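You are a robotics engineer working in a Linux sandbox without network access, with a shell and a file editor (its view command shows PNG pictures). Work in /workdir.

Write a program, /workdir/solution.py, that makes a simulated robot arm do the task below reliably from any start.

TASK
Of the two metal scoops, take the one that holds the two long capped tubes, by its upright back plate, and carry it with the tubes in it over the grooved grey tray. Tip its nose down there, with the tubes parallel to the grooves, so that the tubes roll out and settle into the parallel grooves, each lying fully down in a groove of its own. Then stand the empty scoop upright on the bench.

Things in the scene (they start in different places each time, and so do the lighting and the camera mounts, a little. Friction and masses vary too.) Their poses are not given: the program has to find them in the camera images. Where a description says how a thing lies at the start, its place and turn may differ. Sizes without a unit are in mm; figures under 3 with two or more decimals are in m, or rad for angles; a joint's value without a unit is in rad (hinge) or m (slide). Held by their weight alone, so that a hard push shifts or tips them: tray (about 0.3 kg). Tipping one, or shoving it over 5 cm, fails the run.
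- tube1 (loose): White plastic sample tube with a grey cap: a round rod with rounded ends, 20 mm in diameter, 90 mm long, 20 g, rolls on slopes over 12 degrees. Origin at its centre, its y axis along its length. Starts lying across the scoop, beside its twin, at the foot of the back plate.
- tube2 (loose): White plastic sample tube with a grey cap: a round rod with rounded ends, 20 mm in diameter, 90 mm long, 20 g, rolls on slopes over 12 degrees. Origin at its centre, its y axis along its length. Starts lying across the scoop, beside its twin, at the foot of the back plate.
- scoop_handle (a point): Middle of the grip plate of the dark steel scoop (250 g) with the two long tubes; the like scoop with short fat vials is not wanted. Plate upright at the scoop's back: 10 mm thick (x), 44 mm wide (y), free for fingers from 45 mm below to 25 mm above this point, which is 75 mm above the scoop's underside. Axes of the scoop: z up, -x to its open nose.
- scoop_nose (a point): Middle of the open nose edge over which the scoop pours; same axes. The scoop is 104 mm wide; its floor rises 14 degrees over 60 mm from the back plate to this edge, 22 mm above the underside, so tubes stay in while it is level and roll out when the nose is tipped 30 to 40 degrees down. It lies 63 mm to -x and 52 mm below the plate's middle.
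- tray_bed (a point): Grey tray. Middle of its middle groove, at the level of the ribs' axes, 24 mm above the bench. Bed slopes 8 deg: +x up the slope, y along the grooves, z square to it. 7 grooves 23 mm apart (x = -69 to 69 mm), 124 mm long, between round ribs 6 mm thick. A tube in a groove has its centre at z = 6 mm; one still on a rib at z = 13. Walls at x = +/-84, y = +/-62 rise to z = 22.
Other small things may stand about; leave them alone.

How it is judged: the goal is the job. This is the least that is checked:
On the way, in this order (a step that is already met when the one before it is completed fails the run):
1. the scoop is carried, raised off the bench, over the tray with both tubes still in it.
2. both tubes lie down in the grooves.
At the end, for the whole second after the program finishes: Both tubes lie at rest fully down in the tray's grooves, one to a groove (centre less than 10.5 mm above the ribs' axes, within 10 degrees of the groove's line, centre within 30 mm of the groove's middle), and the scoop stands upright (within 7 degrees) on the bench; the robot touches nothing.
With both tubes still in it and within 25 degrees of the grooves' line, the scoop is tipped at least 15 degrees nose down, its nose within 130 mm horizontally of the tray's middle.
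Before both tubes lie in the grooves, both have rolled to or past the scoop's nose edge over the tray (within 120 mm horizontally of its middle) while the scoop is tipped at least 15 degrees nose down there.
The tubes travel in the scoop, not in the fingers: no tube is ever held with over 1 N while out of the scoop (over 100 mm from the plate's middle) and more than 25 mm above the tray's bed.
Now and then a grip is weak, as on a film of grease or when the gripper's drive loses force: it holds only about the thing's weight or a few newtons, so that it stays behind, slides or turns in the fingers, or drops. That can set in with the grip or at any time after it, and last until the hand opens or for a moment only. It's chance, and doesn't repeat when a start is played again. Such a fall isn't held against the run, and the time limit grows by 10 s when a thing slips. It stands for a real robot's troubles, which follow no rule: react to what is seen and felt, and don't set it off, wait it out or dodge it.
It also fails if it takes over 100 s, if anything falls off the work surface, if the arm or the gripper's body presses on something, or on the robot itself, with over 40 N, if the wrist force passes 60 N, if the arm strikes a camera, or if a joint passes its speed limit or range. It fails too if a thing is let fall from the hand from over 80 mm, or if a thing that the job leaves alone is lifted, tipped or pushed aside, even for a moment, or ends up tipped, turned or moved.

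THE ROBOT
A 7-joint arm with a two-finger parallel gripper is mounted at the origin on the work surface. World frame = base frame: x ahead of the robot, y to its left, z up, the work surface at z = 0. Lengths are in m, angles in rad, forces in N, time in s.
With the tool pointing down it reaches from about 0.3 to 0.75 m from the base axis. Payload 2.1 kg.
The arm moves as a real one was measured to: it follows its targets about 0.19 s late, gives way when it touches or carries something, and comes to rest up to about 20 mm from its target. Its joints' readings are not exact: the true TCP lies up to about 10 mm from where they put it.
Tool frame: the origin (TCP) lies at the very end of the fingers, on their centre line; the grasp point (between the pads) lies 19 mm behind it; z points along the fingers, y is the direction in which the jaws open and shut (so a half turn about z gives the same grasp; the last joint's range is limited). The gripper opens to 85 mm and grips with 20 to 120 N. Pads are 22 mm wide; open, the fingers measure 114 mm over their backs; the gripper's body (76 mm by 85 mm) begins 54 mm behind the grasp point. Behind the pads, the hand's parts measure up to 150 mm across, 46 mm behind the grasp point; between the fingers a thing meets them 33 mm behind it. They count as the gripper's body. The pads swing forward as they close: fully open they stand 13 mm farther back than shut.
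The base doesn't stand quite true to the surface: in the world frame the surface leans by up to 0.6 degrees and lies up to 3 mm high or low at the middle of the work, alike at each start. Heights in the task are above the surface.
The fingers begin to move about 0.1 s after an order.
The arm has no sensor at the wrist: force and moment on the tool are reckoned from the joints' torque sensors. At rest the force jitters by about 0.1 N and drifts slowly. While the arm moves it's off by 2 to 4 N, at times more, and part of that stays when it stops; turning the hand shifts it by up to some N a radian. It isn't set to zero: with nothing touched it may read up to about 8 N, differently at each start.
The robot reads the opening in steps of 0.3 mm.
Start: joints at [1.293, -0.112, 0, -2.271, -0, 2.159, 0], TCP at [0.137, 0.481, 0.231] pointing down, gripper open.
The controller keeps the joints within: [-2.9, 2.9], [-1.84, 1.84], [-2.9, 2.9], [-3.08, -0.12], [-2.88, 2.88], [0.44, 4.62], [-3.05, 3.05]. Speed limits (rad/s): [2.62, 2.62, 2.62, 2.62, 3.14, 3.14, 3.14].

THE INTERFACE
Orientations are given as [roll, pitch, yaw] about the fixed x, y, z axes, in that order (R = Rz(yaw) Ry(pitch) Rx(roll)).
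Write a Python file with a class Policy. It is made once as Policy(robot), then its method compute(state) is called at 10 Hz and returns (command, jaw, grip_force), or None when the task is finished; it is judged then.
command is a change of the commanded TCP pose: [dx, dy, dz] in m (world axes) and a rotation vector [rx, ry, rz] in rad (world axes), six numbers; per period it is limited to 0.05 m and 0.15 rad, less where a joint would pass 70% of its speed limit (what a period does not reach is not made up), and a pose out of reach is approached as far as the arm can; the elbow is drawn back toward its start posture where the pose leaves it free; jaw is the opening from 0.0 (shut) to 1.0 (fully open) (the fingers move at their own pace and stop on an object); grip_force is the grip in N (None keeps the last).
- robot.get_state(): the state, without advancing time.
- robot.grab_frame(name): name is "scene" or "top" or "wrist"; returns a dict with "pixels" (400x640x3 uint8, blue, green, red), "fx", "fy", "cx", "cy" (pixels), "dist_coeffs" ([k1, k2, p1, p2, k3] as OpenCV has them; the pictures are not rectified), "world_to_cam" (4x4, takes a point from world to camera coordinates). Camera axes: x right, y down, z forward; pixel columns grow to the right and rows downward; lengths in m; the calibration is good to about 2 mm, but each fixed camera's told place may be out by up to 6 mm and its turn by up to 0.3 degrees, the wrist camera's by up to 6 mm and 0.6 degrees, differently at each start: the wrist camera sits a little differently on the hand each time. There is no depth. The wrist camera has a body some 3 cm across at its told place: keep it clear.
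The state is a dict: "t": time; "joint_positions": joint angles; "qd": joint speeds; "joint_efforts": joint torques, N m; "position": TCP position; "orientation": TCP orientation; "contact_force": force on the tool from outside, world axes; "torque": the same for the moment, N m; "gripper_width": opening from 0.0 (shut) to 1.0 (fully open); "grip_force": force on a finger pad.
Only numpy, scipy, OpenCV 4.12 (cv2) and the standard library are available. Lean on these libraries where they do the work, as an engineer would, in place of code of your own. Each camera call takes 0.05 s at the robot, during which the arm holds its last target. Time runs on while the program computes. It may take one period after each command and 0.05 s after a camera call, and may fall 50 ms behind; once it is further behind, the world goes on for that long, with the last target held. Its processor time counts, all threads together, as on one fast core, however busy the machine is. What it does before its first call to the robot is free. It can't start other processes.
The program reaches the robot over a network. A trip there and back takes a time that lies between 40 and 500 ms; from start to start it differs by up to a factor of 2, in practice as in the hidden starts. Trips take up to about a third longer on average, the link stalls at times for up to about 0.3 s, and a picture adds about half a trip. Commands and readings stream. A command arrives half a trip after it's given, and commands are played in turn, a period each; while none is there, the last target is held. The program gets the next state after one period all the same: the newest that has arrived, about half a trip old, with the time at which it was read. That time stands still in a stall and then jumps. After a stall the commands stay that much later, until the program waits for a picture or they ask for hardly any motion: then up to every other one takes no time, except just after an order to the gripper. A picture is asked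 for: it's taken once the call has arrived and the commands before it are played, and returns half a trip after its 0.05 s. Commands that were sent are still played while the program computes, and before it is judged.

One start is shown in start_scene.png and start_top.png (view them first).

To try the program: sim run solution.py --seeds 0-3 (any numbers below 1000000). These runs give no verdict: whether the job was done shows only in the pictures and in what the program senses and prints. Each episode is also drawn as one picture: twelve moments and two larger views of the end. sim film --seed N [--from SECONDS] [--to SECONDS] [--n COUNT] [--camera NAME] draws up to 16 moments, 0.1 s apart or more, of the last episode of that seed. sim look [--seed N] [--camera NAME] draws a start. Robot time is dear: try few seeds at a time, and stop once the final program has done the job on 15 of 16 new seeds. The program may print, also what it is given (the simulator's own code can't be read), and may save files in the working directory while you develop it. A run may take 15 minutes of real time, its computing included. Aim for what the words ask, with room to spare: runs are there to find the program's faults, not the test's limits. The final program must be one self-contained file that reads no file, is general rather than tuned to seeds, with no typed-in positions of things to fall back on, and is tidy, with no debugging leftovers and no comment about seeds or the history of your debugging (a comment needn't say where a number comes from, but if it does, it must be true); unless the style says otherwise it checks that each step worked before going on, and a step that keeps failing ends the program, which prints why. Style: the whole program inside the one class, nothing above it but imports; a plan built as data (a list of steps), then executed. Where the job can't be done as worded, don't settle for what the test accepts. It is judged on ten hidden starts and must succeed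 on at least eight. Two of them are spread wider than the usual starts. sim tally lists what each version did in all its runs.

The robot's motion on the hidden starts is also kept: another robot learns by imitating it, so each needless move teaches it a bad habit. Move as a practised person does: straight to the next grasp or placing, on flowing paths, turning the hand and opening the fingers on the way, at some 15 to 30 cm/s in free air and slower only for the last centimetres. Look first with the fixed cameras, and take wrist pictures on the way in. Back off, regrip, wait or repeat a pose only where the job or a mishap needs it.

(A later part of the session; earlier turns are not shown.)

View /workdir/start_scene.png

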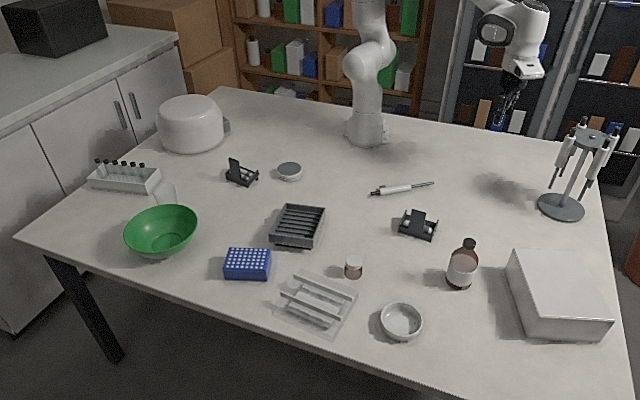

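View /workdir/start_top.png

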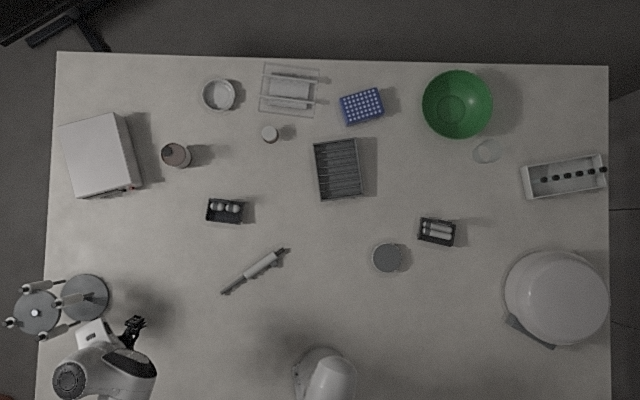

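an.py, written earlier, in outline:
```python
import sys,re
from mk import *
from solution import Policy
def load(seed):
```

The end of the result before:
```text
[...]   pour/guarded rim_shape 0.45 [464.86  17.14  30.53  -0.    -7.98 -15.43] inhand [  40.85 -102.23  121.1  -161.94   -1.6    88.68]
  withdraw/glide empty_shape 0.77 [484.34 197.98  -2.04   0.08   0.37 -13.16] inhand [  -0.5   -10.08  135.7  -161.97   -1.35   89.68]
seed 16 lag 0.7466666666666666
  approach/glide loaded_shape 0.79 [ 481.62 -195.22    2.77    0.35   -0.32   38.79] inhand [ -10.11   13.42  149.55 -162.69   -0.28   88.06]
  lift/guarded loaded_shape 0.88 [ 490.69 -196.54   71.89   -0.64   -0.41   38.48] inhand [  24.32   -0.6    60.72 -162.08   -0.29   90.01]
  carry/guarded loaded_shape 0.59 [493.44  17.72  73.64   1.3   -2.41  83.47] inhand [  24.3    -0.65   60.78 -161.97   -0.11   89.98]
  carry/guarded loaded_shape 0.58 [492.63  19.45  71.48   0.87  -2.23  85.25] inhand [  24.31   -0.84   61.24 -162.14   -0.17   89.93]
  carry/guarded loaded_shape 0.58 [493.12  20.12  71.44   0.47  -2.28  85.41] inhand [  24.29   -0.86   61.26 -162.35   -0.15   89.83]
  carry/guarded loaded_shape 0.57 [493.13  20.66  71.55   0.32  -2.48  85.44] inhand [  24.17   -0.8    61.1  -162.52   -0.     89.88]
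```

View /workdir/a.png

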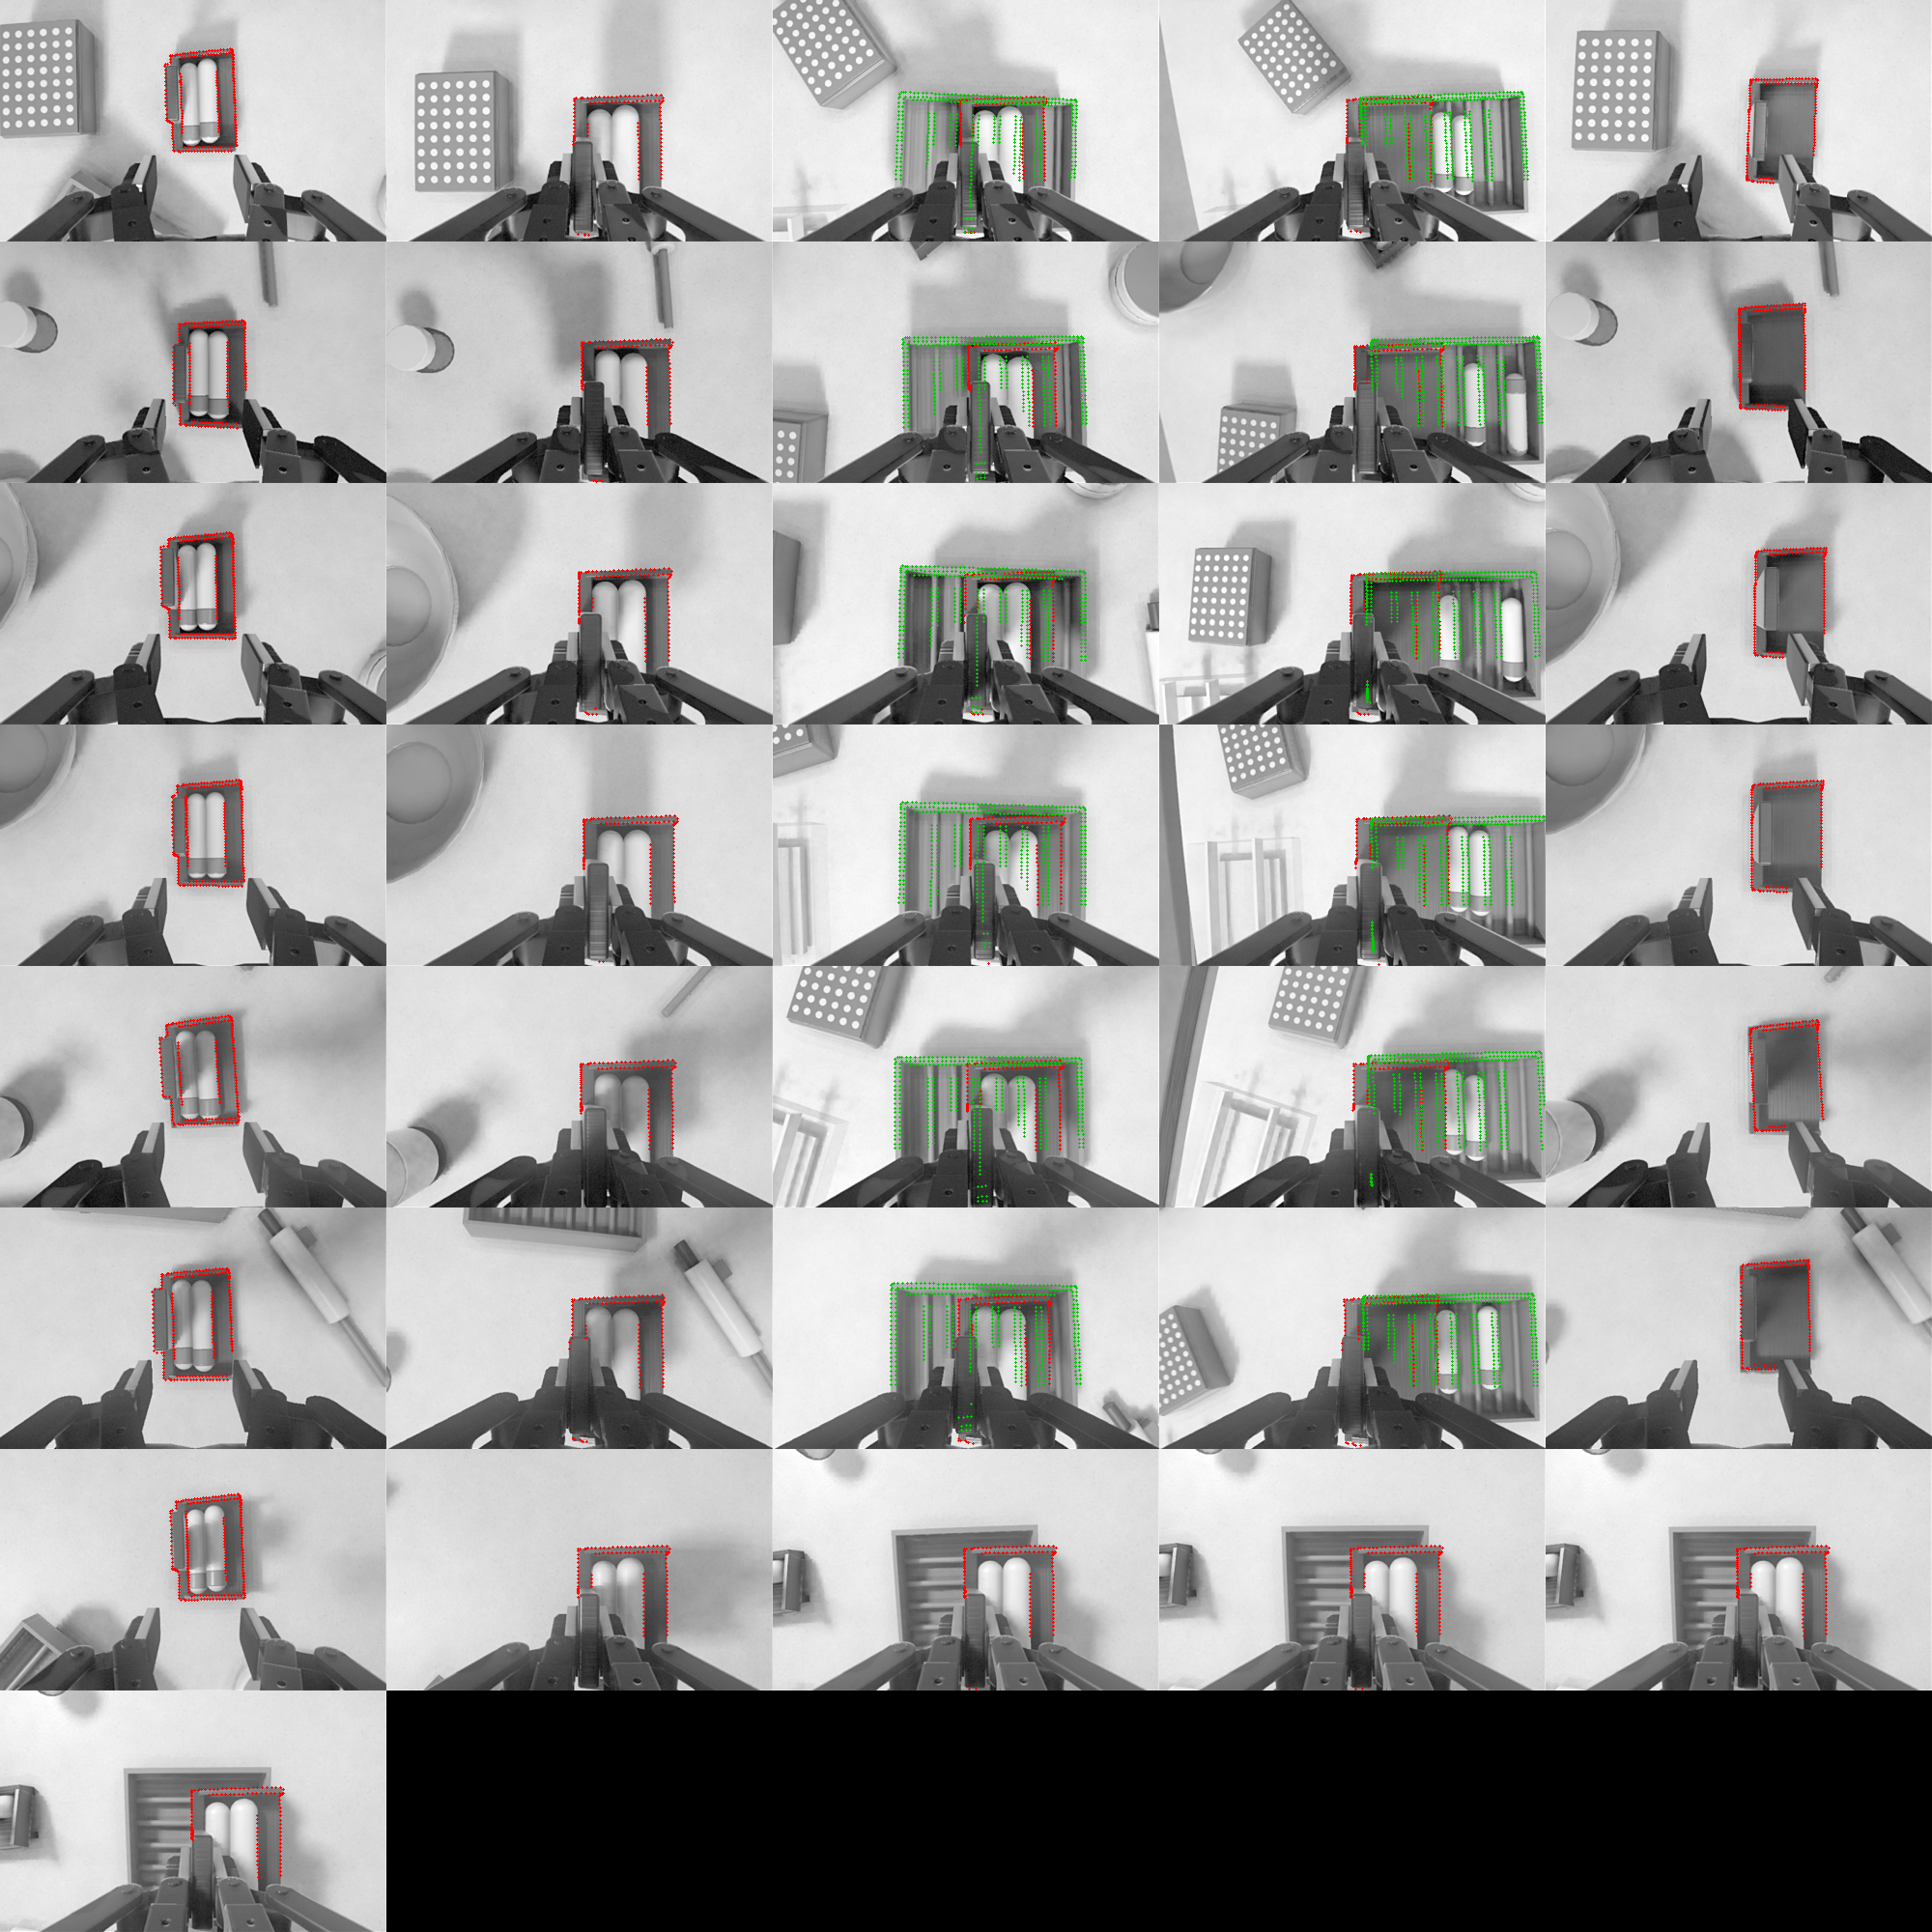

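```bash
cd /workdir; cat > t6.py <<'E'
from an import *
ims=[];flat=[0.01, 0.01, 1e-4, 1e-4, 1e-4, 0.1]
for seed in (9,16):
  L,F,fits=load(seed);top,sc=s.view(F[0][2]),s.view(F[1][2])
  print([(round(q,2),show(T)[[0,1,5]]) for q,T in s.match(top,s.scoop_stencil,.025,4)+s.match(top,s.tray_stencil,.04,3)])
  for x in fits[:14]:print(x[0],x[1],show(x[3])[[0,1,5]],'%.2f'%x[4])
  ims+=[cv2.resize(cv2.convertScaleAbs(F[0][2]['pixels'][80:300,130:520],alpha=1.5),(975,550),interpolation=cv2.INTER_CUBIC),cv2.resize(cv2.convertScaleAbs(F[1][2]['pixels'][110:330,150:540],alpha=1.5),(975,550),interpolation=cv2.INTER_CUBIC)]
L,F,fits=load(10)
ims+=[cv2.resize(cv2.convertScaleAbs(F[i][2]['pixels'][130:350,200:590],alpha=1.2),(975,550),interpolation=cv2.INTER_CUBIC) for i in (4,5)]
sheet(ims,2)
E
python3 t6.py; python3 an.py t 11 | grep pour/g | sed -n 16,30p | cut -c1-100; sim film --seed 11 --from 12.3 --to 13.8 --n 16 --camera wrist | sed 's/picture: //' | xargs -I{} cp {} b.png
```

View /workdir/a.png

View /workdir/b.png

```text
[(0.61, array([ 475., -365.,  -30.])), (0.53, array([535. ,  30. , -82.5])), (0.5, array([ 550.,  365., -165.])), (0.48, array([225., 655., -75.])), (0.65, array([505. ,  25. ,   7.5])), (0.52, array([590. , 375. ,  37.5])), (0.45, array([ 445., -365.,   60.]))]
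2 pad_shape [134.59 480.24  74.08] 0.97
0 scoop_outline [ 471.76 -365.42  -35.33] 0.96
1 scoop_outline [ 469.7  -359.9   -35.82] 0.94
0 scoop_outline [536.67  31.12 -80.62] 0.30
1 scoop_outline [524.07  25.1  -79.73] 0.34
0 scoop_outline [ 551.21  365.22 -166.34] 0.61
1 scoop_outline [ 535.54  364.09 -162.05] 0.58
0 tray_outline [501.11  22.11   9.04] 0.51
1 tray_outline [500.59  18.14  10.81] 0.63
0 tray_outline [ 508.06   23.26 -169.88] 0.51
1 tray_outline [ 484.11   15.51 -171.3 ] 0.47
3 scoop_outline [ 471.43 -365.63  -36.64] 0.95
4 scoop_outline [ 469.29 -360.38  -36.33] 0.94
3 scoop_outline [536.7   31.07 -80.52] 0.25
[(0.85, array([ 475. , -200. ,   37.5])), (0.56, array([ 390. , -265. , -142.5])), (0.55, array([505. ,  20. , -97.5])), (0.46, array([350. , 295. , 172.5])), (0.62, array([495. ,   0. ,  82.5])), (0.51, array([475. , 605. , 112.5])), (0.48, array([415. ,  10. ,  82.5]))]
2 pad_shape [138.74 482.21  74.09] 0.98
0 scoop_outline [ 474.71 -198.87   38.42] 0.96
1 scoop_outline [ 485.63 -182.11   37.36] 0.95
0 scoop_outline [ 390.86 -267.21 -142.07] 0.49
1 scoop_outline [ 399.86 -246.1  -142.82] 0.39
0 scoop_outline [509.51  20.36 -95.06] 0.61
1 scoop_outline [508.28  12.8  -98.76] 0.37
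0 tray_outline [496.63  -0.96  85.4 ] 0.47
1 tray_outline [505.39  14.58  80.54] 0.39
0 tray_outline [492.17  -5.65 -95.1 ] 0.45
1 tray_outline [500.27   2.04 -93.01] 0.32
3 loaded_shape [ 481.62 -195.22   38.79] 0.79
4 loaded_shape [ 490.69 -196.54   38.48] 0.88
5 loaded_shape [493.44  17.72  83.47] 0.59
94 12.17 pour/guarded [-51.8  -2.8  35.1  -0.   -1.1   1. ] [  2.6   0.3 -11.4] [-0.2  1.8 -2.1] w9.
95 12.22 pour/guarded [-51.4  -2.6  34.   -0.1  -1.7   1. ] [  2.5   0.2 -11.4] [-0.4  1.6 -2. ] w9.
96 12.36 pour/guarded [-49.1  -2.3  31.5  -0.3  -3.6   0.9] [  2.7   0.  -11.4] [-0.4  1.4 -2.2] w9.
97 12.47 pour/guarded [-46.2  -1.9  29.7  -0.4  -5.9   0.8] [  3.1  -0.1 -11.5] [-0.9  2.  -2.7] w9.
98 12.57 pour/guarded [-41.6  -0.8  28.9  -0.4  -8.    0.8] [  3.3  -0.  -11.5] [-2.5  2.2 -3.7] w9.
99 12.66 pour/guarded [-34.2   0.6  29.1  -0.2  -9.8   0.6] [  3.4   0.1 -11.4] [-3.   2.8 -5.2] w9.
100 12.78 pour/guarded [-21.2   1.5  32.9   0.4 -11.4   0.2] [  3.1   0.3 -11.1] [-3.3  2.3 -4.5] w9
101 12.84 pour/guarded [ -9.8   1.2  36.9   0.6 -12.4  -0. ] [  2.9   0.4 -10.4] [-3.4  2.8 -4. ] w9
102 12.97 pour/guarded [ 15.3   0.1  44.8   0.7 -14.3  -0.5] [ 2.4  0.4 -8.9] [-2.1  2.8 -4. ] w9.5 
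103 13.07 pour/guarded [ 30.5  -0.   49.6   0.7 -15.4  -0.7] [ 1.6  0.5 -7.2] [-2.3  3.5 -3.1] w9.5 
104 13.11 pour/guarded [ 34.7   0.1  51.1   0.7 -15.7  -0.7] [ 0.2  0.7 -5.9] [-2.1  3.7 -2.8] w9.5 
105 13.26 pour/guarded [ 42.4   1.3  55.4   0.9 -16.4  -0.9] [-1.1  1.1 -5.9] [-3.6  3.2 -3.4] w9.5 
106 13.37 pour/guarded [ 43.2   2.3  57.8   1.2 -15.9  -1.2] [-2.1  1.5 -6. ] [-3.7  3.3 -4.1] w9.5 
107 13.47 pour/guarded [ 40.9   1.9  61.6   1.2 -14.2  -1.3] [-2.9  1.8 -6.3] [-3.   3.7 -4.1] w9.5 
108 13.56 pour/guarded [ 38.1   1.2  66.9   1.  -11.9  -1.3] [-3.7  1.9 -6.5] [-3.2  3.3 -3.9] w9.5
```

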